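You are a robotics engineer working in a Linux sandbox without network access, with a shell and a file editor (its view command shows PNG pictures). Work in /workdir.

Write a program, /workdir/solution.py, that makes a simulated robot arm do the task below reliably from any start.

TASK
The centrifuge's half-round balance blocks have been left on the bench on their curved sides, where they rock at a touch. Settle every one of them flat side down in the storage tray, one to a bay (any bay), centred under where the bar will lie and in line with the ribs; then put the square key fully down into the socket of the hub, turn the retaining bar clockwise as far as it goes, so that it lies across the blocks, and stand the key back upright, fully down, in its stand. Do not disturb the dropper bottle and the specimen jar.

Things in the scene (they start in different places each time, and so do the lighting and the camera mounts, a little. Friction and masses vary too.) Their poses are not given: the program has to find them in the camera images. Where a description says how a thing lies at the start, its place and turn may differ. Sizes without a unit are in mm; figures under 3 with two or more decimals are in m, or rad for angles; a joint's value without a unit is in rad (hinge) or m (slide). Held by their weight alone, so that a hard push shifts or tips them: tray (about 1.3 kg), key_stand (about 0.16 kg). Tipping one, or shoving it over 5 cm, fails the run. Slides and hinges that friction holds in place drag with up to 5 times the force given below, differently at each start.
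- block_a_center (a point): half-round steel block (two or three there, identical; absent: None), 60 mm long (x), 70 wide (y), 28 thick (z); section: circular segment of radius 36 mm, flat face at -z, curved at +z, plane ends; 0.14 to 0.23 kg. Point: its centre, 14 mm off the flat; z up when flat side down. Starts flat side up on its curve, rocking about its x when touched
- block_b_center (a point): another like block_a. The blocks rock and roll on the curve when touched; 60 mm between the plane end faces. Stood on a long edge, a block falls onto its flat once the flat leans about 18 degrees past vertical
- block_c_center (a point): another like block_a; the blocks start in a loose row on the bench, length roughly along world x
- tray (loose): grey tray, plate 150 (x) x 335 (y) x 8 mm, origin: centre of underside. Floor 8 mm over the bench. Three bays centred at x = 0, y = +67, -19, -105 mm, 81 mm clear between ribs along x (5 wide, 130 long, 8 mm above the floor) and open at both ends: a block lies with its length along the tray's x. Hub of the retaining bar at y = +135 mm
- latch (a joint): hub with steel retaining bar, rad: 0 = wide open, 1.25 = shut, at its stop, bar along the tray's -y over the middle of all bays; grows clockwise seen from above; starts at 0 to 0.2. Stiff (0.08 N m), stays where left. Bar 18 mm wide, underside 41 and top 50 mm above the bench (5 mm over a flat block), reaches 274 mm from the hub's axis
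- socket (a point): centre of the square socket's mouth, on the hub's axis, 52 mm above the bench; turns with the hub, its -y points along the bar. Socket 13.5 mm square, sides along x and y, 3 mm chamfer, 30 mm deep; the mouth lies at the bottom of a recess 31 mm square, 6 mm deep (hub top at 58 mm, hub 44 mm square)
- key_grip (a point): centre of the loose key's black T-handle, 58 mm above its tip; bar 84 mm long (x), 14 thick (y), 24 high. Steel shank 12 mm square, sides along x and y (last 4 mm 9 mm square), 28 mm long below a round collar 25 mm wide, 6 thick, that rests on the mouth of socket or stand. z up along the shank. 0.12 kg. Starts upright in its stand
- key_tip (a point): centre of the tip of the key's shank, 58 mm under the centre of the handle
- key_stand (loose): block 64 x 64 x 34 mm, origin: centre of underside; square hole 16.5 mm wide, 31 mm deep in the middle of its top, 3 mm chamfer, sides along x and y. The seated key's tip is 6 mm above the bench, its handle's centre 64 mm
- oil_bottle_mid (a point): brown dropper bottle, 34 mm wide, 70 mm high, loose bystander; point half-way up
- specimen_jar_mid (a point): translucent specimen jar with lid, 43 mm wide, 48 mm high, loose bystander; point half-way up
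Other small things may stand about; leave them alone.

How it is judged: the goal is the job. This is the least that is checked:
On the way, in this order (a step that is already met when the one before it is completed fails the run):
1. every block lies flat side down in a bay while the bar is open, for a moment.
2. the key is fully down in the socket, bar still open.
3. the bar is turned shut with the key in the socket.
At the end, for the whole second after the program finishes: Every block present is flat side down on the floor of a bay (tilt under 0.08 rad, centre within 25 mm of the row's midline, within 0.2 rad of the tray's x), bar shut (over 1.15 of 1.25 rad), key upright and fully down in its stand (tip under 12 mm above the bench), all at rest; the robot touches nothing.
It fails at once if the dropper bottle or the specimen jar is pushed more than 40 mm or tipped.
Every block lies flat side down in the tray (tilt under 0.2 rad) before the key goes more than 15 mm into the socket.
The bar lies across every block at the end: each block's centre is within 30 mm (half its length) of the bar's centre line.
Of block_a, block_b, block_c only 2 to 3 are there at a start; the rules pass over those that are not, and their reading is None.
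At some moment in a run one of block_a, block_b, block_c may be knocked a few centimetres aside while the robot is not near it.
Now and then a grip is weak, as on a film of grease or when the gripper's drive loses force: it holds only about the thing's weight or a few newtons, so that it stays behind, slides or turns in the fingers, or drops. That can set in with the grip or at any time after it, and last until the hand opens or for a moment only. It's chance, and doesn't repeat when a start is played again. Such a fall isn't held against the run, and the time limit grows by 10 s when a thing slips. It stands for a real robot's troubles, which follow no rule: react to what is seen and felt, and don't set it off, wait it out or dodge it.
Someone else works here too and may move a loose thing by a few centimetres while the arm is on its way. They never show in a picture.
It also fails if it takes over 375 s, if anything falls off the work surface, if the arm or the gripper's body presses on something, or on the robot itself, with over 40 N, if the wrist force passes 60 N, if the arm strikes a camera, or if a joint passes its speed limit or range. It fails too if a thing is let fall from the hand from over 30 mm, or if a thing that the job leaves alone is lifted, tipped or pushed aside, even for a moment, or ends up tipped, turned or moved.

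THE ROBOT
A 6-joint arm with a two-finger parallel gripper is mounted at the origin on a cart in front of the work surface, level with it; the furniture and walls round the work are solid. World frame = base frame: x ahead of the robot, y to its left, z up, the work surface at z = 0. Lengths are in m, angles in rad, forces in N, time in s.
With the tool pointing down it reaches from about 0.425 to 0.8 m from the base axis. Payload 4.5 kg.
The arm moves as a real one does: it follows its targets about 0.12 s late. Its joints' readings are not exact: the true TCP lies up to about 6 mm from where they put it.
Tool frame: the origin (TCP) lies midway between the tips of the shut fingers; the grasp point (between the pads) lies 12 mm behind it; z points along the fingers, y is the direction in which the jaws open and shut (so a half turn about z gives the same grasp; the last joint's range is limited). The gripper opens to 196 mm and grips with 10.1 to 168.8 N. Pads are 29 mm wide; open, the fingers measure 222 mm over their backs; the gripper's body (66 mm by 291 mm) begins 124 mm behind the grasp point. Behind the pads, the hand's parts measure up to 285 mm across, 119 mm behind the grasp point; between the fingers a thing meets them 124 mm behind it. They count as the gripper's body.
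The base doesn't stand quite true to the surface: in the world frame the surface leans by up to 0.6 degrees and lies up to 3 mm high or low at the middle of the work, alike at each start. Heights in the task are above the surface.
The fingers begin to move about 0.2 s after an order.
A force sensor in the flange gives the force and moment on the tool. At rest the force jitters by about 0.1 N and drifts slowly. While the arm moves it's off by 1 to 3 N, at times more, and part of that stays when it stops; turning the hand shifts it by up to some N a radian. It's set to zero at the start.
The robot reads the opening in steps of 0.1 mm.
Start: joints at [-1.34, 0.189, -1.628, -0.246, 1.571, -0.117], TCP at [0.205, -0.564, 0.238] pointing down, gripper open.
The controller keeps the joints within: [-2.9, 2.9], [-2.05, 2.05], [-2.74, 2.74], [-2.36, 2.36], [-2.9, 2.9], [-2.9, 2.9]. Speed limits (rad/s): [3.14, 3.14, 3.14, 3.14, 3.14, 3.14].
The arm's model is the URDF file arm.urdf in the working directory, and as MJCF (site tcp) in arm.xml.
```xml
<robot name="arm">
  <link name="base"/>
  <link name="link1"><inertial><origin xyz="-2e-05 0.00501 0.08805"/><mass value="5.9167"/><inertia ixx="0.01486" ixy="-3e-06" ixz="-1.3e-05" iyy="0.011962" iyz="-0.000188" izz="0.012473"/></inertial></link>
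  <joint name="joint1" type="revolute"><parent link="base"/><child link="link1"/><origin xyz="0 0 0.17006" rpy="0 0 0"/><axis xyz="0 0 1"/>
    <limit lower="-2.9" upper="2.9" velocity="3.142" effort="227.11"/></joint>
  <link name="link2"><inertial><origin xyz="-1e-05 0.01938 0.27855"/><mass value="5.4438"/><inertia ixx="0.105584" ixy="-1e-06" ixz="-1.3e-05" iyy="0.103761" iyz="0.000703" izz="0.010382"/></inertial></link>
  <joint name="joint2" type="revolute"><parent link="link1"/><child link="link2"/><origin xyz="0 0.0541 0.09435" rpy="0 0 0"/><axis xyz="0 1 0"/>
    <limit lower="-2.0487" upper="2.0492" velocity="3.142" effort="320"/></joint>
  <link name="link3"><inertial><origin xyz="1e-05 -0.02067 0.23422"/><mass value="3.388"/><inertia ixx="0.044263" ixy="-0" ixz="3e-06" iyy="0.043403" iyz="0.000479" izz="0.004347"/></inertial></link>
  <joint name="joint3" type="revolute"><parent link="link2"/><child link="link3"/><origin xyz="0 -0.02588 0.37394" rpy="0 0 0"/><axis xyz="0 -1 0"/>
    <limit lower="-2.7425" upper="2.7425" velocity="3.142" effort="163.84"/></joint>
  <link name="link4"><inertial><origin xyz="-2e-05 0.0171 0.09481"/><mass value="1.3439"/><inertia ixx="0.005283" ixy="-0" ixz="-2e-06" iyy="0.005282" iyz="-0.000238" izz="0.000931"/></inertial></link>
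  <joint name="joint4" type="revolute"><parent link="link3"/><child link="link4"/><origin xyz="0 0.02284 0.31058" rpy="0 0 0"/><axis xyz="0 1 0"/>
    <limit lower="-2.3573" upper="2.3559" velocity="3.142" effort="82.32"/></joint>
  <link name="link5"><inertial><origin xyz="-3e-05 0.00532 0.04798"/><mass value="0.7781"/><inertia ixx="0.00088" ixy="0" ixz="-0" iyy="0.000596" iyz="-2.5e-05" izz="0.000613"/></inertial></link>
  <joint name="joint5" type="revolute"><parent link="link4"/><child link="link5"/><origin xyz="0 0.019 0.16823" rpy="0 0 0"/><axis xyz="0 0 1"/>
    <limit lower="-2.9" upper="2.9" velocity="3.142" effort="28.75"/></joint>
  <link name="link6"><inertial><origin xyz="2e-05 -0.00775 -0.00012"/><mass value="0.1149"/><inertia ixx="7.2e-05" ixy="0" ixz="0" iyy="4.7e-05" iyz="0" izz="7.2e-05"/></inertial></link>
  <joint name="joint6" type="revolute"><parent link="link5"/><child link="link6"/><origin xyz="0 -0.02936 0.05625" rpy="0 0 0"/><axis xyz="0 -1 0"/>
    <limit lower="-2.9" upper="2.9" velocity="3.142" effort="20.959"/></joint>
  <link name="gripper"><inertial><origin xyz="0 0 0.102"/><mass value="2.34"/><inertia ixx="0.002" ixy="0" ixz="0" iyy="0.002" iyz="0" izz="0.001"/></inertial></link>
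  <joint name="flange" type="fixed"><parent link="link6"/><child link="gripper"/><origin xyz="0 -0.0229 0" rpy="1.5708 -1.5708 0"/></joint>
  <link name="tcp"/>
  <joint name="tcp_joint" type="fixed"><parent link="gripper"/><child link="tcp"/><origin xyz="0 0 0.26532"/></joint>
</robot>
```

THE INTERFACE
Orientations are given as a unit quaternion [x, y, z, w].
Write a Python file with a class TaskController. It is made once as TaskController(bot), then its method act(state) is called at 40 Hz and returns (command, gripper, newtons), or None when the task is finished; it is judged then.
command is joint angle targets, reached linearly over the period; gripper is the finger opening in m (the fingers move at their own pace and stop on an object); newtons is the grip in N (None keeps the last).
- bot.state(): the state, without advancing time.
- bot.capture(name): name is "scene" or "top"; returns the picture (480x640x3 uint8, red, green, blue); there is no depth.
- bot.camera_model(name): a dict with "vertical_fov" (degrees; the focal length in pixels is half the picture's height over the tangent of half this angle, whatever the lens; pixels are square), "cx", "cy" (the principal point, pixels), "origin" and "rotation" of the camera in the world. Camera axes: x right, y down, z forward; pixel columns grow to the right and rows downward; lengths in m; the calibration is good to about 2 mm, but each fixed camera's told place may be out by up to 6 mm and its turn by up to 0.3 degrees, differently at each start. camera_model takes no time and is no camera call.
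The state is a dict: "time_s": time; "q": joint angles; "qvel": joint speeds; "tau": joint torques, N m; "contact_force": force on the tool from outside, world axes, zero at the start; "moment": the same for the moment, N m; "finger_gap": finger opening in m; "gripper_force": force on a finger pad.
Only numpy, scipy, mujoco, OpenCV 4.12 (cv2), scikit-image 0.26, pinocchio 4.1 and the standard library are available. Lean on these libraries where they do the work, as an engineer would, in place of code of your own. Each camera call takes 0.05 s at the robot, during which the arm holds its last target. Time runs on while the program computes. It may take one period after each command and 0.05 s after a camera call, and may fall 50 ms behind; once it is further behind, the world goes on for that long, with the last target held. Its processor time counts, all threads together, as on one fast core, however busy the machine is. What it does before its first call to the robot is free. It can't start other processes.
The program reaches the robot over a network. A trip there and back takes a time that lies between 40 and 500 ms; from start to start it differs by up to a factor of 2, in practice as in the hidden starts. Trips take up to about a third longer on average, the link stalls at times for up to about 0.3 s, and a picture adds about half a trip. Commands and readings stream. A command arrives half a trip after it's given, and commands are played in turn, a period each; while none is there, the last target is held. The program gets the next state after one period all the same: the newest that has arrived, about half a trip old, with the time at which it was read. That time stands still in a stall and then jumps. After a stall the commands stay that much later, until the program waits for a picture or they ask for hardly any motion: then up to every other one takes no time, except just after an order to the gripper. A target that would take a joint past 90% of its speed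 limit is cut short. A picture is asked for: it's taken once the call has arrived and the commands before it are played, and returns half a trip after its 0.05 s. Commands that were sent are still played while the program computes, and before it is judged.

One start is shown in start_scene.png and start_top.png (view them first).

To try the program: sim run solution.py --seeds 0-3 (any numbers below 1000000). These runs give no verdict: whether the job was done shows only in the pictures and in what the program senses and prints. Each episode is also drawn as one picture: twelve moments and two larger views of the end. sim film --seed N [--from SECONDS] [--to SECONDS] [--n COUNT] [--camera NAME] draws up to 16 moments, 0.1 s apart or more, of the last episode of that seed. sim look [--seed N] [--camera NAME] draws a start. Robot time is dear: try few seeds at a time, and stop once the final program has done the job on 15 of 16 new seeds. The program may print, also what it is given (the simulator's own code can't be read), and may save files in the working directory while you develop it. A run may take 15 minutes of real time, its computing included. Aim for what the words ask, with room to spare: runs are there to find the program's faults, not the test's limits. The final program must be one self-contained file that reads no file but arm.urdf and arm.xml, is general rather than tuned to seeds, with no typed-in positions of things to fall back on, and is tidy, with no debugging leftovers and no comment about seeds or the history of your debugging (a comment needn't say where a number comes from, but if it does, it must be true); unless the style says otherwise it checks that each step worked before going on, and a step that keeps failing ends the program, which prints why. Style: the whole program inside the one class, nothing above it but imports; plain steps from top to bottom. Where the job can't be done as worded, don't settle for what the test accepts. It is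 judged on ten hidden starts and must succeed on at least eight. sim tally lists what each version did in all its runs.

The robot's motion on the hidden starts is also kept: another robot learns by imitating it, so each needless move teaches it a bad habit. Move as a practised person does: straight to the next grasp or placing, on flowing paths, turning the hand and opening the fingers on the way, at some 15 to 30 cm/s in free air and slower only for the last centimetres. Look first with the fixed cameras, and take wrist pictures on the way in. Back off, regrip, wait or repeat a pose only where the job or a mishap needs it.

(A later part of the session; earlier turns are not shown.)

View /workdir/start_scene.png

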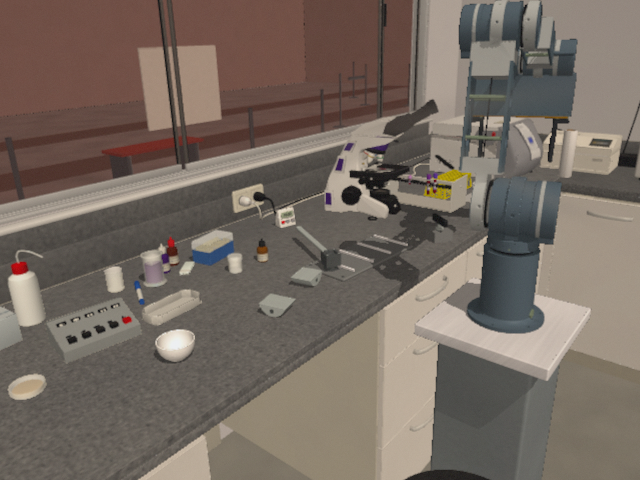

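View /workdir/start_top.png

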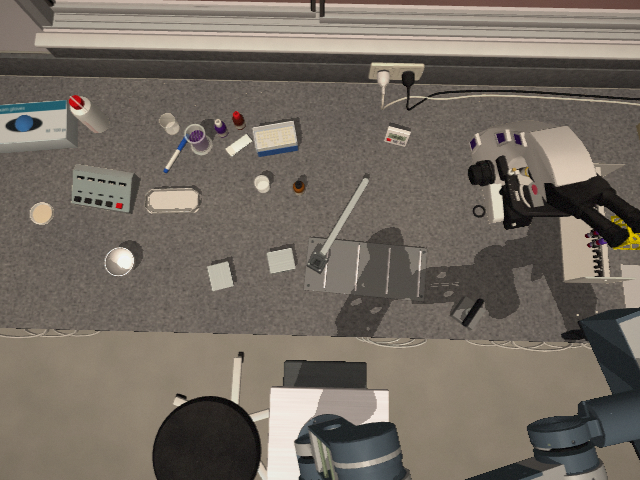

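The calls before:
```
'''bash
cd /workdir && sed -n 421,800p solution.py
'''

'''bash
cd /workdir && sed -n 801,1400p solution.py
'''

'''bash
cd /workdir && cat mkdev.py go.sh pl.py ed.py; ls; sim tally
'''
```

```text

    def on_tray(self, x, y):
        return np.r_[self.place([(x, y, 0)], self.tray.pose)[0, :2], self.tray.pose[2]]

    def socket(self):
        return self.on_tray(0, self.HUB) + (0, 0, self.tray.bar)

    def place_in_tray(self, block):
        """A block's place and turn in the tray's frame; far away if it is not on the tray."""
        x, y, _ = self.place([np.r_[(block.pose - self.tray.pose)[:2], 0]], (0, 0, -self.tray.pose[2]))[0]
        on_tray = abs(x) < .085 and abs(y) < .175
        return x, y if on_tray else np.inf, self.wrap(block.pose[2] - self.tray.pose[2], np.pi)

    def stowed(self, block, within=.009):
        return (block.between_ribs and block is not self.held and not block.lost
                and abs(self.place_in_tray(block)[0]) < within)

    # ---------------------------------------------------------------- where things are

    @staticmethod
    def thing(kind, pose):
        # floor: height of what it stands on; bias: its pose in the scene camera less that in the top camera.
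        return SimpleNamespace(kind=kind, pose=pose, floor=0., bias=np.zeros(3), lost=False, between_ribs=False, checked=False, hold=0., tilt=0.)

    def things(self):
        return [thing for thing in (self.tray, self.stand, self.key, *self.blocks) if thing is not self.held]

    def parts(self, thing):
        parts = [(corners + thing.floor * self.UP, shade) for corners, shade in self.shapes[thing.kind]]
        if thing is self.tray:
            parts += [(self.place(corners, (0, self.HUB, thing.bar)), shade) for corners, shade in self.shapes["hub"]]
        return parts

    def first_survey(self):
        top, scene = self.look("top"), self.look("scene")
        self.tray, self.stand, self.key = (self.thing(kind, None) for kind in ("tray", "stand", "key"))
        self.find_tray(top)
        self.find_key_in_stand(top)
        self.blocks = [self.thing("flat up", pose) for pose, score, _ in self.search(top, "flat up", 5)
                       if score > self.GOOD_FIT["flat up"] and np.hypot(*pose[:2]) < .8][:3]
        if len(self.blocks) < 2:
            raise self.GiveUp("fewer than two blocks are in sight")
        self.clutter = np.zeros(self.bench_grid(0.).shape[:2], np.float32)
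        self.map_clutter(top)
        self.first_clutter = self.clutter.copy()
        for thing in (self.tray, self.key, *self.blocks):
            thing.bias = self.fit(scene, self.parts(thing), thing.pose, (.045, .045))[0] - thing.pose
        near = self.stand.pose + self.key.bias * (1, 1, 0)
        self.stand.bias = self.fit(scene, self.parts(self.stand)[:1], near, (.006, .006))[0] - self.stand.pose

    def survey(self, top):
        self.find_tray(top)
        self.find_key(top)
        if self.tray.bar > self.SHUT - .35:
            self.find_blocks(top)
        self.map_clutter(top)

    def find_tray(self, top):
        found = self.search(top, "tray", 3, np.radians(np.arange(-33, 34, 3)))
        self.tray.pose, self.tray.lost = found[0][0], False
        self.find_bar(top)
        self.tray.pose, score, _ = self.fit(top, self.parts(self.tray), self.tray.pose)
        if score < self.GOOD_FIT["tray"]:
            raise self.Mishap("the tray is not in sight")

    def find_bar(self, top):
        """The bar's angle from shut."""
        hub = self.on_tray(0, self.HUB)
        angles = np.arange(-.03, self.SHUT + .05, .005)
        scores = []
        for chunk in np.array_split(angles, 9):
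            poses = np.array([(hub[0], hub[1], self.tray.pose[2] + a) for a in chunk])
            points, normals, shades = self.outline(top, self.shapes["hub"], poses[len(poses) // 2])
            scores.append(self.edge_scores(top, self.place(points, poses), normals, shades))
        self.tray.bar = angles[np.concatenate(scores).argmax()]

    def find_key_in_stand(self, top):
        found = [(pose, score + self.fit(top, self.shapes["stand"][:1], pose)[1])
                 for pose, score, _ in self.search(top, "key", 4) if np.hypot(*pose[:2]) < .8]
        self.key.pose = max(found, key=lambda f: f[1])[0]
        self.stand.pose = self.key.pose.copy()

    def find_key(self, top):
        """After a mishap the key is in the hand, in its stand or in the socket, unless it has fallen."""
        key = self.key
        if self.held is not key:
            places = []
            for key.floor, at, reach in ((0., self.stand.pose, .05), (.018, self.socket(), .003)):
                for turn in np.arange(0, np.pi, np.pi / 8):
                    places.append((*self.fit(top, self.parts(key), at + (0, 0, turn), (reach, reach))[:2], key.floor))
            key.pose, score, key.floor = max(places, key=lambda place: place[1])
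            print("key found", key.pose, score, key.floor)
            key.lost = self.stand.lost = False
            if score < self.GOOD_FIT["key"]:
                raise self.GiveUp("the key has fallen over")
        self.track(top, self.stand)

    def find_blocks(self, top):
        guesses = [("flat down", self.on_tray(0, y)) for y in self.BAYS]
        for kind in ("flat up", "flat down"):
            guesses += [(kind, pose) for pose, _, _ in self.search(top, kind, 5, allowed=self.first_clutter == 0)]
        found = [self.thing(kind, pose) for kind, pose in guesses if np.hypot(*pose[:2]) < .8]
        found = [block for block in found if self.track(top, block)]
        blocks = [block for block in self.blocks if block is self.held]
        others = [self.socket(), self.stand.pose]
        for block in sorted(found, key=lambda b: -b.score):
            if len(blocks) < len(self.blocks) and all(np.hypot(*(block.pose - at)[:2]) > .05 for at in others):
                block.bias = min(self.blocks, key=lambda b: np.hypot(*(b.pose - block.pose)[:2])).bias
                blocks.append(block)
                others.append(block.pose)
        if len(blocks) < len(self.blocks):
            raise self.Mishap("a block is not in sight")
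        self.blocks = blocks

    def look_again(self, thing=None):
        """From close by, make sure of a thing's place, and of all else that the top camera sees."""
        yield from self.wait(.1)
        top = self.look("top")
        self.measure_hand(top)
        in_sight = [other for other in self.things() if self.track(top, other)]
        self.map_clutter(top)
        if thing is None or any(thing is other for other in in_sight):
            return
        if not thing.lost and thing.kind != "flat down":
            scene, parts = self.look("scene"), self.parts(thing)[:1 if thing is self.stand else None]
            expected = thing.pose + thing.bias
            here = self.fit(scene, parts, expected, steps=1)[1]
            pose, score, seen = self.fit(scene, parts, expected, (.045, .045))
            print("scene", thing.kind, (pose - expected) * 1e3, "%.2f %.2f %.2f" % (here, score, seen))
            thing.lost = seen > .4 and score > here + .05 and np.hypot(*(pose - expected)[:2]) > .01
        if thing.lost:
            raise self.Mishap(f"the {thing.kind} is no longer where it was")

    def track(self, top, thing):
        """Update a thing's pose if the arm leaves enough of it in sight; False if not, or if it is gone."""
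        if thing is self.stand and self.key.floor == 0 and self.held is not self.key:
            return False
        if thing.kind.startswith("flat"):
            pose, score, seen = self.fit_block(top, thing)
        else:
            pose, score, seen = self.fit(top, self.parts(thing), thing.pose, (.04, .04))
        if seen < (.35 if thing is self.tray else .7):
            return False
        print("   track", thing.kind, (pose - thing.pose) * 1e3, "%.2f %.2f" % (score, seen))
        thing.score, thing.lost, thing.checked = score, score < self.GOOD_FIT[thing.kind], True
        if thing.lost:
            return False
        if thing is self.key and thing.floor == 0:
            self.stand.pose = np.r_[pose[:2], self.stand.pose[2] + self.wrap(pose[2] - self.stand.pose[2], np.pi / 2)]
        if thing is not self.stand or np.hypot(*(pose - thing.pose)[:2]) > .004:    # the key marks its hole better
            thing.pose = pose
        return True

    def fit_block(self, top, block):
        """Like `fit`, but minding the ribs and which way up the block is."""
        x, y, _ = self.place_in_tray(block)
        block.floor, view = .008 * np.isfinite(y), top
        if block.floor and block.kind == "flat down":
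            bay = min(self.BAYS, key=lambda at: abs(at - y))
            if not self.in_sight(top, self.on_tray(x, bay)):
                return block.pose, 0., 0.
            # If the ribs on both sides are uncovered it lies between them, where its shading shows it best.
            middle = self.along_bay(top, bay)
            ribs = [self.fit(top, [(self.box((middle - .025, middle + .025), (at - .0025, at + .0025), (.011, .016)), 1)],
                             self.tray.pose, steps=0)[1] for at in self.RIBS[1:] if abs(at - bay) < .05]
            pose = self.on_tray(middle, bay)
            print("   ribs", np.array(ribs), "%.3f" % self.shading(top, pose))
            block.between_ribs = min(ribs) > .25 or block.between_ribs and self.tray.bar < self.SHUT - .35
            if block.between_ribs:
                return pose, float(self.shading(top, pose) > .025), 1.
            ribs = [self.place(corners, self.tray.pose) for corners, _ in self.shapes["tray"]]
            view = SimpleNamespace(**{**vars(top), "slope": top.slope * self.mask(top, ribs, 1)[..., None]})
        pose, score, seen = self.fit(view, self.parts(block), block.pose, (.04, .04))
        print("   shading %.3f" % self.shading(top, pose))
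        return pose, score * ((self.shading(top, pose) > .02) == (block.kind == "flat down")), seen

    def slopes_across(self, top, pose, lengthwise):
        """Relative steps of brightness across a block at `pose`, one row for each place along its length."""
        points = self.box(lengthwise, np.linspace(-.028, .028, 9), [0])
        points[:, 2] = np.sqrt(.036 ** 2 - points[:, 1] ** 2) - .004
        pixels = self.project(top, self.place(points, pose).reshape(-1, 9, 3))
        return np.diff(np.log(self.sample(top.grey, pixels) + 1)), self.sample(top.free, pixels).min(1)

    def shading(self, top, pose):
        """How fast the brightness changes across a block: hardly on its flat, steadily on its curve."""
        return np.median(np.abs(np.median(self.slopes_across(top, pose, np.linspace(-.022, .022, 7))[0], axis=0)))

    def along_bay(self, top, bay):
        """Where along a bay a block's length of shading is strongest."""
        places = np.arange(-.09, .0901, .001)
        slopes, free = self.slopes_across(top, self.on_tray(0, bay), places)
        means = ndimage.uniform_filter1d(np.clip(slopes, -.15, .15) * free[:, None], 61, axis=0, mode="constant")
        return places[(means[:, :4].sum(1) - means[:, 4:].sum(1)).argmax()]

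    def in_sight(self, view, pose):
        """Whether the robot leaves a block or the key at `pose` in sight, with a little of its surroundings."""
        points = self.box(np.linspace(-.04, .04, 5), np.linspace(-.046, .046, 5), [.025])
        return self.sample(view.free, self.project(view, self.place(points, pose))[None]).min() > .99

    def map_clutter(self, top):
        """Heights to keep clear of: whatever is neither bench, shadow nor a known thing; big things count as tall."""
        pixels = self.project(top, self.bench_grid(.02))
        seen = self.sample(top.free, pixels) > .99
        colour = cv2.GaussianBlur(self.sample(top.image, pixels).astype(np.float32), (0, 0), .8) + 5
        red, green, blue = np.log(colour / np.median(colour[::4, ::4][seen[::4, ::4]], 0)).transpose(2, 0, 1)
        odd = (green > .27) | (green < -.9) | (np.abs(red - blue) > .3)
        odd &= cv2.dilate(self.known_heights(self.things()), np.ones((11, 11))) == 0
        odd = np.where(seen, odd, self.clutter > 0).astype(np.uint8)
        _, labels, stats, _ = cv2.connectedComponentsWithStats(cv2.morphologyEx(odd, cv2.MORPH_CLOSE, np.ones((3, 3))))
        area = stats[:, cv2.CC_STAT_AREA] * self.CELL ** 2
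        heights = np.select([area > .018, area > 6e-5], [.35, .075]).astype(np.float32)
        heights[0] = 0
        self.clutter = heights[labels]

    def known_heights(self, things):
        solids = [(corners, thing.pose) for thing in things for corners, _ in self.parts(thing)]
        solids.append((self.box((-.075, .075), (-.1675, .1675), [.008]), self.tray.pose))
        heights = np.zeros_like(self.clutter)
        for corners, pose in sorted(solids, key=lambda solid: solid[0][:, 2].max()):
            ring = cv2.convexHull(self.cells(self.place(corners, pose))[:, ::-1].astype(np.int32))
            cv2.fillConvexPoly(heights, ring, corners[:, 2].max())
        return heights

    def measure_hand(self, top):
        """See where the hand really is, and refine the errors between arm and camera (a Kalman step)."""
        upright = self.tcp(self.q)[1][2, 2] < -.95
        parts = [(self.box((-.0315, .0315), (-.139, .139), [.006]), 1)] if upright else \
            [(finger, -1) for finger in self.fingers(.11)]
        parts = [(self.on_link(7, corners), shade) for corners, shade in parts]
        centre = np.vstack([corners for corners, _ in parts]).mean(0)
        rows = self.error_rows(self.q, centre)
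        view = self.masked(top, self.mask(top, self.robot_solids(self.q)[:5 if upright else 6]))
        parts = [(corners - centre * (1, 1, 0), shade) for corners, shade in parts]
        pose, score, seen = self.fit(view, parts, np.r_[centre[:2] + rows @ self.errors, 0], (.015, .015), turn=False)
        surprise = pose[:2] - centre[:2] - rows @ self.errors
        along = .006 * self.tcp(self.q)[1][:2, 2]    # shadows blur where the fingers end
        spread = np.linalg.inv(rows @ self.doubt @ rows.T + .0012 ** 2 * np.eye(2) + np.outer(along, along))
        print("   hand", upright, (pose[:2] - centre[:2]) * 1e3, surprise * 1e3, "%.2f %.2f" % (score, seen))
        if score > .45 and seen > (.3 if upright else .55) and surprise @ spread @ surprise < 25:
            gain = self.doubt @ rows.T @ spread
            self.errors = self.errors + gain @ surprise
            self.doubt = self.doubt - gain @ rows @ self.doubt
        self.offset[:2] = self.error_rows(self.q, self.tcp(self.q)[0]) @ self.errors

    def error_rows(self, q, point):
        """How far each error shifts a point of the hand in the top camera's world, in x and y."""
        self.tcp(q)
        mujoco.mj_comPos(self.model, self.data)
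        jacobian = np.zeros((3, 6))
        mujoco.mj_jac(self.model, self.data, jacobian, None, point, 7)
        ray = point - self.top.origin
        return np.c_[np.eye(2), -ray[:2] / ray[2]] @ np.c_[jacobian, np.eye(3), np.cross(ray, np.eye(3))]

    # ---------------------------------------------------------------- shapes and pictures

    @staticmethod
    def box(x, y, z):
        return np.array(list(itertools.product(x, y, z)), float)

    def make_shapes(self):
        """Convex parts as (corners, shade): 1 is brighter than its surroundings, -1 darker, 0 either."""
        box = self.box
        arc = np.linspace(-1.347, 1.347, 9)
        dome = np.array([(x, .036 * np.sin(a * x / .03), .036 * np.cos(a) - .008) for x in (.03, -.03) for a in arc])[::-1]
        crown = [0, 0, 1, 1, 1, 1, 0, 0]
        self.shapes = {
            "flat up": [(box((-.03, .03), (-.035, .035), [.028]), 1)],
            "flat down": [(dome, np.array([*crown, 0] * 2))],
            "tray": [(box((-.065, .065), (y - .0025, y + .0025), (.011, .016)), 1) for y in self.RIBS],
            "hub": [(box((-.022, .022), (-.022, .022), (.008, .058)), -1),
                    (box((-.009, .009), (-.274, -.022), [.050]), 1)],
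            "key": [(box((-.042, .042), (-.007, .007), (.054, .074)), -1)],
            "stand": [(box((-.032, .032), (-.032, .032), (0, .034)), 0),
                      (box((-.009, .009), (-.009, .009), [.033]), -1)]}
        # For the coarse search, a curve is a stack of ever narrower and brighter strips.
        self.stencils = {**self.shapes, "flat down": [
            (box((-.03, .03), (-half, half), [.02]), shade) for shade, half in enumerate((.035, .029, .022, .014), 1)]}
        self.links = {
            1: box((-.08, .08), (-.08, .08), (-.17, .17)),
            2: box((-.07, .07), (-.06, .09), (-.07, .44)),
            3: box((-.052, .052), (-.09, .03), (-.05, .36)),
            4: box((-.04, .04), (-.02, .058), (-.045, .2)),
            5: box((-.033, .033), (-.055, .045), (.02, .09)),
            7: box((-.035, .035), (-.147, .147), (0, .135))}

    def fingers(self, start):
        """The fingers in the gripper's frame, from `start` to their tips."""
        half = self.state["finger_gap"] / 2
        return [self.box((-.0145, .0145), (side * half, side * (half + .013)), (start, .2653)) for side in (1, -1)]

    def on_link(self, link, points):
        return points @ self.data.xmat[link].reshape(3, 3).T + self.data.xpos[link]

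    @staticmethod
    def place(points, pose):
        """Points of a shape set at one pose (x, y, yaw) or at many."""
        pose = np.asarray(pose, float)[..., None, :]
        c, s = np.cos(pose[..., 2]), np.sin(pose[..., 2])
        x, y, z = np.asarray(points, float).T
        return np.stack(np.broadcast_arrays(pose[..., 0] + c * x - s * y, pose[..., 1] + s * x + c * y, z), -1)

    def look(self, name):
        """A picture with its camera, its relative brightness slopes and a mask of what the robot leaves free."""
        image, camera = self.bot.capture(name), self.bot.camera_model(name)
        view = SimpleNamespace(
            image=image, origin=np.array(camera["origin"]), axes=Rotation.from_quat(camera["rotation"]).as_matrix(),
            focal=240 / np.tan(np.radians(camera["vertical_fov"]) / 2), centre=np.array([camera["cx"], camera["cy"]]))
        view.grey = cv2.GaussianBlur(cv2.cvtColor(image.astype(np.float32), cv2.COLOR_RGB2GRAY), (0, 0), .6)
        level = 32 * (cv2.blur(view.grey, (5, 5)) + 10)
        view.all_slopes = cv2.merge([cv2.Scharr(view.grey, -1, *axis) / level for axis in ((1, 0), (0, 1))])
        view = self.masked(view, self.mask(view, self.robot_solids(self.q)))
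        if name == "top":
            self.top = view
        return view

    def robot_solids(self, q):
        """Boxes round the five links of the arm, the gripper's body, the fingers and what they hold."""
        self.tcp(q)
        solids = [*self.links.items(), *[(7, finger) for finger in self.fingers(.13)]]
        if self.held:
            half = self.held.width / 2
            solids.append((7, self.box((-.042, .042), (-half, half), (.24, .27 + self.held.hold))))
        return [self.on_link(link, corners) + self.offset for link, corners in solids]

    @staticmethod
    def masked(view, free):
        return SimpleNamespace(**{**vars(view), "free": free, "slope": view.all_slopes * free[..., None]})

    def mask(self, view, solids, margin=2):
        free = np.ones((480, 640), np.float32)
        for corners in solids:
            cv2.fillConvexPoly(free, cv2.convexHull(np.rint(self.project(view, corners)).astype(np.int32)), 0)
        return cv2.erode(free, np.ones((2 * margin + 1,) * 2))

    @staticmethod
    def project(view, points):
        local = (points - view.origin) @ view.axes
        return (view.centre + view.focal * local[..., :2] / local[..., 2:]).astype(np.float32)

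    @staticmethod
    def sample(layer, pixels):
        return cv2.remap(layer, pixels, None, cv2.INTER_LINEAR)

    def bench_grid(self, z):
        x0, x1, y0, y1 = self.AREA
        x, y = np.meshgrid(np.arange(x0, x1, self.CELL), np.arange(y0, y1, self.CELL), indexing="ij")
        return np.dstack([x, y, np.full_like(x, z)])

    def cells(self, points):
        return np.rint((points[..., :2] - self.AREA[::2]) / self.CELL).astype(int)

    def outline(self, view, parts, pose):
        """Points along the parts' silhouettes, their inward normals in the picture, and their shades."""
        points, normals, shades = [], [], []
        for corners, shade in parts:
            pixels = self.project(view, self.place(corners, pose))
            ring = np.arange(len(corners)) if np.ndim(shade) else cv2.convexHull(pixels, returnPoints=False)[:, 0]
            for a, b, side in zip(ring, np.roll(ring, -1), np.broadcast_to(shade, len(ring))):
                along = pixels[b] - pixels[a]
                length = np.hypot(*along)
                count = int(length / 1.5 + .5)
                points.append(corners[a] + np.outer((np.arange(count) + .5) / max(count, 1), corners[b] - corners[a]))
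                normals += [np.array([-along[1], along[0]]) / max(length, 1e-6)] * count
                shades += [side] * count
        return np.vstack(points), np.array(normals), np.array(shades)

    def edge_scores(self, view, points, normals, shades):
        """How well each set of outline points (sets x points x 3) lies on edges of the picture, up to 1."""
        step = np.einsum("spi,pi->sp", self.sample(view.slope, self.project(view, points)), normals)
        step = np.where(shades == 0, np.abs(step), step * shades)
        return (step / (np.abs(step) + .08)).mean(-1)

    def fit(self, view, parts, pose, reach=None, turn=True, steps=5):
        """Slide and turn a shape onto the edges near `pose`: (pose, score, share of the outline in sight)."""
        pose = np.array(pose, float)
        moves = self.box((0, -1, 1), (0, -1, 1), (0, -1, 1) if turn else [0])
        for sizes in ((.002, .002), (.001, .0005, .00025)):
            points, normals, shades = self.outline(view, parts, pose)
            seen = self.sample(view.free, self.project(view, self.place(points, pose)[None]))[0] > .99
            if seen.sum() < 12:
```

```text
                return pose, 0., 0.
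            points, normals, shades = points[seen], normals[seen], shades[seen]
            if reach:
                few = slice(0, None, len(points) // 60 + 1)
                spans = [np.arange(-round(r / .003), r / .003 + .5) * .003 for r in reach]
                poses = pose + self.place(self.box(*spans, [0]), (0, 0, pose[2]))
                pose = poses[self.edge_scores(view, self.place(points[few], poses), normals[few], shades[few]).argmax()]
                reach = None
            if not steps:
                return pose, self.edge_scores(view, self.place(points, pose)[None], normals, shades)[0], seen.mean()
            for size in sizes:
                for _ in range(steps):
                    poses = pose + moves * size * (1, 1, 1 / np.hypot(*points[:, :2].T).max())
                    scores = self.edge_scores(view, self.place(points, poses), normals, shades)
                    pose = poses[scores.argmax()]
                    if scores.argmax() == 0:
                        break
        return pose, scores.max(), seen.mean()

    def search(self, view, kind, count, yaws=np.radians(np.arange(0, 180, 10)), allowed=1):
        """The best `count` matches of a shape anywhere on the bench, each fitted, best first."""
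        parts = self.stencils[kind]
        corners = np.vstack([corners for corners, _ in parts])
        grid = self.bench_grid(corners[:, 2].mean())
        pixels = self.project(view, grid)
        slopes = np.gradient(cv2.GaussianBlur(np.log(self.sample(view.grey, pixels) + 10), (0, 0), .7))
        slopes = slopes * self.sample(view.free, pixels) / (np.hypot(*slopes) + .08)
        matches = []
        for yaw in yaws:
            half = (np.abs(self.place(corners, (0, 0, yaw))[:, :2]).max(0) / self.CELL).astype(int) + 3
            stencil = np.zeros(4 * (2 * half + 1), np.float32)
            for part, shade in parts:
                cells = 4 * (self.place(part, (0, 0, yaw))[:, :2] / self.CELL + half) + 2
                cv2.fillConvexPoly(stencil, cv2.convexHull(cells[:, ::-1].astype(np.int32)), shade)
            edges = np.gradient(cv2.resize(stencil, None, fx=.25, fy=.25, interpolation=cv2.INTER_AREA))
            matches.append(sum(cv2.filter2D(slope, -1, edge, borderType=cv2.BORDER_CONSTANT)
                               for slope, edge in zip(slopes, edges)) / np.hypot(*edges).sum())
        matches = np.array(matches)
        best = matches.max(0) * allowed
        peaks = sorted(np.argwhere((best == cv2.dilate(best, np.ones((21, 21)))) & (best > 0)), key=lambda c: -best[*c])
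        found = [self.fit(view, self.shapes[kind], (*grid[i, j, :2], yaws[matches[:, i, j].argmax()])) for i, j in peaks[:count]]
        return sorted(found, key=lambda match: -match[1])

    # ---------------------------------------------------------------- planning

    def obstacles(self, margin, without=None, tall=.027):
        """A map of heights, with a margin round all things and a margin of its own round tall ones."""
        heights = np.maximum(self.clutter, self.known_heights([t for t in self.things() if t is not without]))
        size = 2 * round(margin / self.CELL) + 1
        heights = cv2.dilate(heights, cv2.getStructuringElement(cv2.MORPH_ELLIPSE, (size, size)))
        heights[cv2.distanceTransform((self.clutter < .3).astype(np.uint8), cv2.DIST_L2, 3) < tall / self.CELL] = .35
        return np.pad(heights, 1)

    def hand_points(self, gap):
        """Points on the fingers, the gripper's body, the wrist and what is held, in the tool frame."""
        box, span = self.box, np.linspace
        points = [box((-.0145, .0145), (-gap / 2 - .013, -gap / 2, gap / 2, gap / 2 + .013), -span(0, .12, 9)),
                  box((-.033, 0, .033), span(-.146, .146, 17), (-.131, -.16, -.2, -.265)),
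                  box((-.045, .045), (-.045, 0, .045), (-.28, -.35))]
        if self.held is self.key:
            points += [box(span(-.042, .042, 7), [0], [.006]), box((-.006, .006), (-.006, .006), [self.key.hold])]
        elif self.held:
            points.append(box(span(-.035, .035, 5), span(-.03, .03, 4), [.011]))
        return np.vstack(points)

    def clearance(self, heights, points, tip, turn):
        """The least height of the points over the obstacles, for one pose or for many."""
        world = points @ np.swapaxes(turn, -1, -2) + tip[..., None, :]
        cell = np.clip(self.cells(world) + 1, 0, np.array(heights.shape) - 1)
        return (world[..., 2] - heights[cell[..., 0], cell[..., 1]]).min(-1)

    def vantage(self, q, things, reach):
        """The pose nearest `q`, and no lower, from which the top camera sees the things; else `q` itself."""
        tip, turn = self.tcp(q)
        heights, points = self.obstacles(.02, tall=.11), self.hand_points(.05)
        span = np.arange(-10, 11) * max(.015, reach / 8)
        for shift in sorted(self.box(span, span, [0]), key=np.linalg.norm):
            if np.linalg.norm(shift) > reach:
                break
            there = self.solve(tip + shift, turn, q)
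            if self.safe(there) and (not shift.any() or self.clearance(heights, points, tip + shift, turn) > .01):
                view = SimpleNamespace(**{**vars(self.top), "free": self.mask(self.top, self.robot_solids(there), 4)})
                if all(self.in_sight(view, thing.pose) for thing in things):
                    print("vantage", shift)
                    return there
        return q

    def sites_near(self, block):
        """Spots on the bench within easy reach, those with the least detour to the tray first."""
        centre = np.r_[block.pose[:2], 0.]
        sites = centre + self.box(np.arange(-.18, .19, .03), np.arange(-.12, .45, .04), [0])
        sites = sites[(np.abs(np.hypot(sites[:, 0], sites[:, 1]) - .56) < .12) & (sites[:, 0] > self.AREA[0] + .1)]
        detour = np.linalg.norm(sites - centre, axis=1) + .7 * np.linalg.norm(sites[:, :2] - self.tray.pose[:2], axis=1)
        return sites[np.argsort(detour)]

    def plan_turn(self, block):
        """The quickest clear way to turn a block over: how to lean at the grasp, where and how to lay it down."""
        heights = self.obstacles(.009, without=block)
        centre = np.r_[block.pose[:2], 0.]
        sites = self.sites_near(block)
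        room = self.box(np.linspace(-.065, .065, 9), np.linspace(-.055, .055, 9), [0])
        half_turn = np.diag([-1., -1., 1.])
        plans = []
        for yaw in block.pose[2] + np.array([0, np.pi]):
            for tilt, gap, floor in itertools.product(np.radians([55, 48, 42, 36, 30]), (.1, .084), (block.floor, .008)):
                turn = self.hand(yaw, tilt)
                tip = centre + self.lean(yaw) * (.004 - .012 * np.sin(tilt)) + self.UP * (floor + .008 + .0145 * np.sin(tilt))
                if self.clearance(heights, self.hand_points(gap), tip, turn) > .006 and self.safe(self.solve(tip, turn)):
                    break
            else:
                continue
            picks = [self.aim(tip, turn), self.aim(tip, turn @ half_turn)]
            tilt2 = min(np.radians(118) - tilt, np.radians(68))
            hand = self.hand_points(.1)
            for yaw2 in np.radians(np.arange(0, 360, 20)):
                turn2 = self.hand(yaw2, tilt2)
                near = sites[np.abs(np.sin(yaw2 - np.arctan2(sites[:, 1], sites[:, 0]))) < .5]
                near = near[self.clearance(heights, room, near, Rotation.from_euler("z", yaw2).as_matrix()) >= 0]
                tips = near - self.lean(yaw2) * (.012 * np.sin(tilt2)) + self.UP * (.008 + .0145 * np.sin(tilt2))
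                for i in np.flatnonzero(self.clearance(heights, hand, tips, turn2) > .006)[:1]:
                    # The hand leans to its own other side when it lays the block down.
                    for pick, rest in zip(picks, (self.aim(tips[i], turn2 @ half_turn), self.aim(tips[i], turn2))):
                        if self.safe(pick) and self.safe(rest) and max(abs(pick[5]), abs(rest[5])) < 2.6:
                            seconds = (np.abs(np.diff([self.q, pick, rest], axis=0)) / self.JOINT_SPEEDS).max(1).sum()
                            cost = seconds + 4 * np.linalg.norm(near[i, :2] - self.tray.pose[:2]) - 5 * (tilt + tilt2) \
                                + 2 * abs(np.sin(yaw2 - np.arctan2(near[i, 1], near[i, 0]))) + .3 * abs(pick[5] - rest[5])
                            plans.append(SimpleNamespace(cost=cost, pick=pick, rest=rest, gap=gap, site=np.r_[near[i, :2], yaw2], tilts=np.degrees([tilt, tilt2])))
        for plan in sorted(plans, key=lambda p: p.cost):
            tip, turn = self.tcp(plan.pick)
            plan.hover = self.solve(tip + .04 * self.UP - .02 * turn[:, 2], turn, plan.pick)
            tip, turn = self.tcp(plan.rest)
            plan.land = self.solve(tip - .025 * self.lean(plan.site[2]) + .024 * self.UP, turn, plan.rest)
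            level = self.solve(tip, self.hand(np.arctan2(turn[1, 1], turn[0, 1])), plan.rest)
            if self.safe(plan.hover) and self.safe(plan.land) and self.safe(level) and abs(level[5]) < 2.6:
                print("plan", plan.tilts, plan.gap, plan.site, block.pose, plan.pick[5], plan.rest[5])
                return plan
        return None

    def route(self, goal, gap=None, least_height=0.):
        """Straight up until clear of what is near, then the lowest arch to `goal` that clears the obstacles."""
        points = np.vstack([self.hand_points(width) for width in {self.state["finger_gap"], gap or self.gap}])
        near, wide = self.obstacles(.009), self.obstacles(.033)
        (start, turn), end = self.tcp(self.q), self.tcp(goal)[0]
        rise = np.clip(.012 - self.clearance(near, points, start + self.offset, turn), 0, .08)
        start = start + max(rise, least_height - start[2]) * self.UP
        leg = self.line(self.solve(start, turn, self.q), .12 + least_height / 2)
        u = np.linspace(0, 1, 31)[:, None]
        blend = u * u * (3 - 2 * u)
        seeds = leg.path[-1] + blend * (goal - leg.path[-1])
        turns = np.array([self.tcp(q)[1] for q in seeds])
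        from_ends = .2 * (np.linalg.norm(end - start) + .1 * np.abs(goal - self.q).max()) * np.c_[blend, 1 - blend]
        best = None
        for lift in np.arange(.02, .3, .02):
            pulls = np.maximum(min(start[2], end[2]) + lift - np.array([start[2], end[2]]), (-.03, .02))
            tips = start + blend * (end - start) + self.UP * 3 * u * (1 - u) * ((1 - u) * pulls[0] + u * pulls[1])
            short = 0.
            for heights, enough in ((near, .022), (wide, .006)):
                clear = self.clearance(heights, points, tips + self.offset, turns)
                short += max(0., (np.minimum(enough, (clear[[0, -1]] - .002 + from_ends).min(1)) - clear).max())
            if best is None or short < best[0] - .01 or short == 0:
                best = short, tips
            if short == 0:
                break
        print("route %.3f %.2f %.3f" % (rise, lift, best[0]))
        path = [self.solve(*step) for step in zip(best[1], turns, seeds)]
        return [leg, SimpleNamespace(path=path, speed=.27, gap=gap, force=None)]

    def line(self, goal, speed, start=None, arch=0., gap=None, force=None):
        """A straight move of the tool to `goal`, with the finger opening or grip to take on the way."""
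        path = [self.q if start is None else start]
        if goal is None:
            raise self.Mishap("a pose is out of reach")
        (tip, turn), (end, end_turn) = self.tcp(path[0]), self.tcp(goal)
        swing = Rotation.from_matrix(end_turn @ turn.T).as_rotvec()
        count = int(np.linalg.norm(end - tip) / .01 + np.linalg.norm(swing) / .1) + 1
        for u in np.linspace(0, 1, count + 1)[1:]:
            path.append(self.solve(tip + u * (end - tip) + 4 * u * (1 - u) * arch * self.UP,
                                   Rotation.from_rotvec(u * swing).as_matrix() @ turn, path[-1]))
        return SimpleNamespace(path=path, speed=speed, gap=gap, force=force)

    # ---------------------------------------------------------------- kinematics and motion

    @staticmethod
    def wrap(angle, period=2 * np.pi):
        return (angle + period / 2) % period - period / 2

    @staticmethod
    def lean(yaw):
        return np.array([-np.sin(yaw), np.cos(yaw), 0.])

    def hand(self, yaw, tilt=0.):
        """The hand with its jaws along the heading `yaw`, leaning by `tilt` to the left of that heading."""
        c, s = np.cos(yaw), np.sin(yaw)
        across = self.lean(yaw) * np.cos(tilt) - self.UP * np.sin(tilt)
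        return np.column_stack([across, (c, s, 0), -self.lean(yaw) * np.sin(tilt) - self.UP * np.cos(tilt)])

    def tcp(self, q):
        self.data.qpos[:] = q
        mujoco.mj_kinematics(self.model, self.data)
        return self.data.site_xpos[0].copy(), self.data.site_xmat[0].reshape(3, 3).copy()

    def solve(self, tip, turn, seed=None):
        """Joints for a tool pose, near `seed` or else with the elbow up; None if there are none."""
        q = np.array(seed if seed is not None else [np.arctan2(tip[1], tip[0]), .3, -1.9, -.5, np.pi / 2, 0.])
        if seed is None:
            local = self.tcp(q)[1].T @ turn
            q[5] = np.arctan2(local[1, 0] - local[0, 1], local[0, 0] + local[1, 1])
        jacobian, quat, error = np.zeros((6, 6)), np.zeros(4), np.zeros(6)
        for _ in range(20):
            at, now = self.tcp(q)
            error[:3] = tip - at
            mujoco.mju_mat2Quat(quat, (turn @ now.T).ravel())
            mujoco.mju_quat2Vel(error[3:], quat, 1.)
            if np.abs(error).max() < 5e-6:
                if seed is None:
                    q[5] = self.wrap(q[5])
                return q
            mujoco.mj_comPos(self.model, self.data)
            mujoco.mj_jacSite(self.model, self.data, jacobian[:3], jacobian[3:], 0)
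            step = np.linalg.solve(jacobian.T @ jacobian + 1e-5 * np.eye(6), jacobian.T @ error)
            q = q + step * min(1., .5 / np.abs(step).max())
        return None

    def aim(self, tip, turn):
        """Joints that put the tool at a place seen by the top camera."""
        q = self.solve(tip, turn)
        return q if q is None else self.solve(tip - np.r_[self.error_rows(q, tip) @ self.errors, 0], turn, q)

    def safe(self, q):
        """Within the joints' ranges, off the singular poses, with the wrist off the bench and off the base."""
        if q is None or (np.abs(q[:5]) > self.JOINT_LIMITS[:5]).any() or np.sin(q[4]) < .3 or q[2] > -.45:
            return False
        self.tcp(q)
        return self.data.xpos[4:6, 2].min() > .135 and np.hypot(*self.data.xpos[4, :2]) > .19

    def over(self, spot, height, tilt=0., period=np.pi, spare=0.):
        """Joints for the hand over a spot (x, y, yaw), its jaws along the yaw or the nearest equal one."""
        aside = 0.
        if self.held:    # how far off centre it was gripped, by what is now known of the errors
            tip, turn = self.tcp(self.held.grasp)
            miss = self.held.pose[:2] - tip[:2] - self.error_rows(self.held.grasp, tip) @ self.errors
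            aside = miss @ (-turn[1, 1], turn[0, 1])
        options = [self.aim(np.r_[spot[:2], height] - aside * self.lean(yaw), self.hand(yaw, tilt))
                   for yaw in spot[2] + np.arange(0, 6, period)]
        options = [q for q in options if q is not None and -self.JOINT_LIMITS[5] < q[5] < self.JOINT_LIMITS[5] - spare]
        if not options:
            raise self.Mishap("a place is out of reach")
        return min(options, key=lambda q: abs(q[5] - self.q[5]))

    def glide(self, *legs, careful=True):
        """Run through the legs in one smooth move; brake if the load is lost or the hand meets something."""
        legs = [leg for item in legs for leg in (item if isinstance(item, list) else [item])]
        if any(q is None for leg in legs for q in leg.path):
            raise self.Mishap("a path is out of reach")
        path, times = [self.q], [0.]
        for leg in legs:
            leg.begins = times[-1]
            travel = np.linalg.norm(np.diff([self.tcp(q)[0] for q in leg.path], axis=0), axis=1) / leg.speed
            turning = (np.abs(np.diff(leg.path, axis=0)) / self.JOINT_SPEEDS).max(1)
            path += leg.path[1:]
            times += list(times[-1] + np.cumsum(np.maximum(travel, turning) + 1e-6))
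        window = np.hanning(int(np.clip(6 + 14 * times[-1], 7, 22)))[1:-1]
        ticks = np.arange(1 - len(window), times[-1] / self.PERIOD + len(window)) * self.PERIOD
        steps = np.column_stack([np.convolve(np.interp(ticks, times, joint), window / window.sum(), "valid")
                                 for joint in np.transpose(path)])
        rest = np.array(self.state["contact_force"])
        at, rate, trouble = 0., 1., None
        while at < len(steps) - 1 and rate > 0:
            at = min(at + rate, len(steps) - 1)
            self.q = steps[int(at)] + at % 1 * (steps[int(np.ceil(at))] - steps[int(at)])
            for leg in legs:
                if at * self.PERIOD >= leg.begins:
                    self.gap, self.force = leg.gap or self.gap, leg.force or self.force
            yield
            if careful and np.linalg.norm(self.state["contact_force"] - rest) > 30:
                self.q = np.array(self.state["q"])
                raise self.Mishap("the hand met something")
            if self.held and self.state["finger_gap"] < self.held.width - .004:
                rate -= .125
        self.check_grip()

    def wait(self, seconds):
        for _ in range(round(seconds / self.PERIOD)):
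            yield
```

```text
s=open('solution.py').read().replace('class TaskController:','class Base:',1)
s+='''
import pickle, os
class Spy:
    def __init__(s,bot): s.b=bot; s.f=None; s.c=None; s.n=0
    def put(s,*r):
        if s.f is None:
            name='runs/r%d.log'%int(s.b.camera_model('top')['origin'][0]*1e8); s.f=open(name,'wb'); print('LOG',name)
        pickle.dump(r,s.f); s.f.flush()
    def state(s): return s.b.state()
    def camera_model(s,n): return s.b.camera_model(n)
    def capture(s,n):
        im=s.b.capture(n); st=s.b.state(); s.put('pic',n,im,s.b.camera_model(n),st,s.c.q.copy(),s.c.gap); s.n+=1; return im
_print=print
_spy=[None]
def print(*a):
    c=_spy[0].c
    _print('%.1f p%d'%(c.state['time_s'] if c and hasattr(c,'state') else 0,_spy[0].n),*a)
np.set_printoptions(precision=4,suppress=True,linewidth=200)
class TaskController(Base):
    def __init__(s,bot):
        spy=Spy(bot); spy.c=s; _spy[0]=spy; super().__init__(spy)
    def act(s,st):
        r=super().act(st); s.bot.put('st',st,r); return r
'''
import sys
if len(sys.argv)>1: s+=open(sys.argv[1]).read()
open('dev.py','w').write(s)
#!/bin/bash
mkdir -p runs; python3 mkdev.py $2; sim run dev.py --seeds $1 > out.txt 2>&1
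awk '/^seed [0-9]+:/{s=$2; gsub(":","",s)} /LOG/{system("mv " $4 " runs/s" s ".log")}' out.txt; grep -v LOG out.txt
import sys; from rd import *; from kin import *
np.set_printoptions(precision=2,suppress=True,linewidth=220)
L=rd(f'runs/s{sys.argv[1]}.log'); a,b,k=float(sys.argv[2]),float(sys.argv[3]),int(sys.argv[4])
for i,r in enumerate(L):
    if r[0]=='pic':
        if a<r[4]['time_s']<b: print('pic',r[1])
        continue
    st,c=r[1],r[2]
    if c is None or i%k or not a<st['time_s']<b: continue
    P,M=fk(st['q'])
    print('%.2f'%st['time_s'],np.round(fk(c[0])[0]*1e3,1),np.round(P*1e3,1),'%.1f'%np.degrees(np.arctan2(M[1,1],M[0,1])),np.round(st['contact_force'],1),st['moment'],'%.0f %.0f | %.1f %.1f'%(c[1]*1e3,c[2],st['finger_gap']*1e3,st['gripper_force']))
class Ed:
    def __init__(s): s.s=open('solution.py').read()
    def rep(s,a,b):
        assert a in s.s,a
        s.s=s.s.replace(a,b,1)
    def between(s,a,b,new):
        i=s.s.index(a); j=s.s.index(b,i); s.s=s.s[:i]+new+s.s[j:]
    def save(s): open('solution.py','w').write(s.s)
arm.urdf
arm.xml
data
dev.py
e1.log
e1.py
ed.py
go.sh
kin.py
lib.py
log.txt
mkdev.py
o0.png
o1.png
off.py
out.txt
ov.py
ov2.py
pics
pl.py
probe.py
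pv.py
rd.py
rp.py
runs
solution.py
start_scene.png
start_top.png
t1.py
t2.py
tv.py
x1.py
version 1, probe.py: 1 runs, on seeds 0; peak wrist force 0 N, highest fall 0 mm, largest shift of a thing to be left alone 0 mm
version 2, probe.py: 20 runs, on seeds 0-19; peak wrist force 0 N, highest fall 0 mm, largest shift of a thing to be left alone 0 mm
version 3, probe.py: 16 runs, on seeds 0-15; peak wrist force 0 N, highest fall 0 mm, largest shift of a thing to be left alone 0 mm
version 4, e1.py: 1 runs, on seeds 0; peak wrist force 60 N, highest fall 0 mm, largest shift of a thing to be left alone 0 mm
version 5, e1.py: 1 runs, on seeds 0; peak wrist force 62 N, highest fall 0 mm, largest shift of a thing to be left alone 0 mm
version 6, dev.py: 2 runs, on seeds 0,13; peak wrist force 14 N, highest fall 7 mm, largest shift of a thing to be left alone 0 mm
version 7, dev.py: 2 runs, on seeds 0-1; peak wrist force 18 N, highest fall 12 mm, largest shift of a thing to be left alone 0 mm
version 8, dev.py: 2 runs, on seeds 2-3; peak wrist force 30 N, highest fall 11 mm, largest shift of a thing to be left alone 0 mm
version 9, dev.py: 1 runs, on seeds 1; peak wrist force 12 N, highest fall 0 mm, largest shift of a thing to be left alone 3 mm
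version 10, dev.py: 2 runs, on seeds 2-3; peak wrist force 42 N, highest fall 994 mm, largest shift of a thing to be left alone 0 mm
version 11, dev.py: 3 runs, on seeds 2,4,6; peak wrist force 29 N, highest fall 12 mm, largest shift of a thing to be left alone 0 mm
The program as it stands hasn't run.
```

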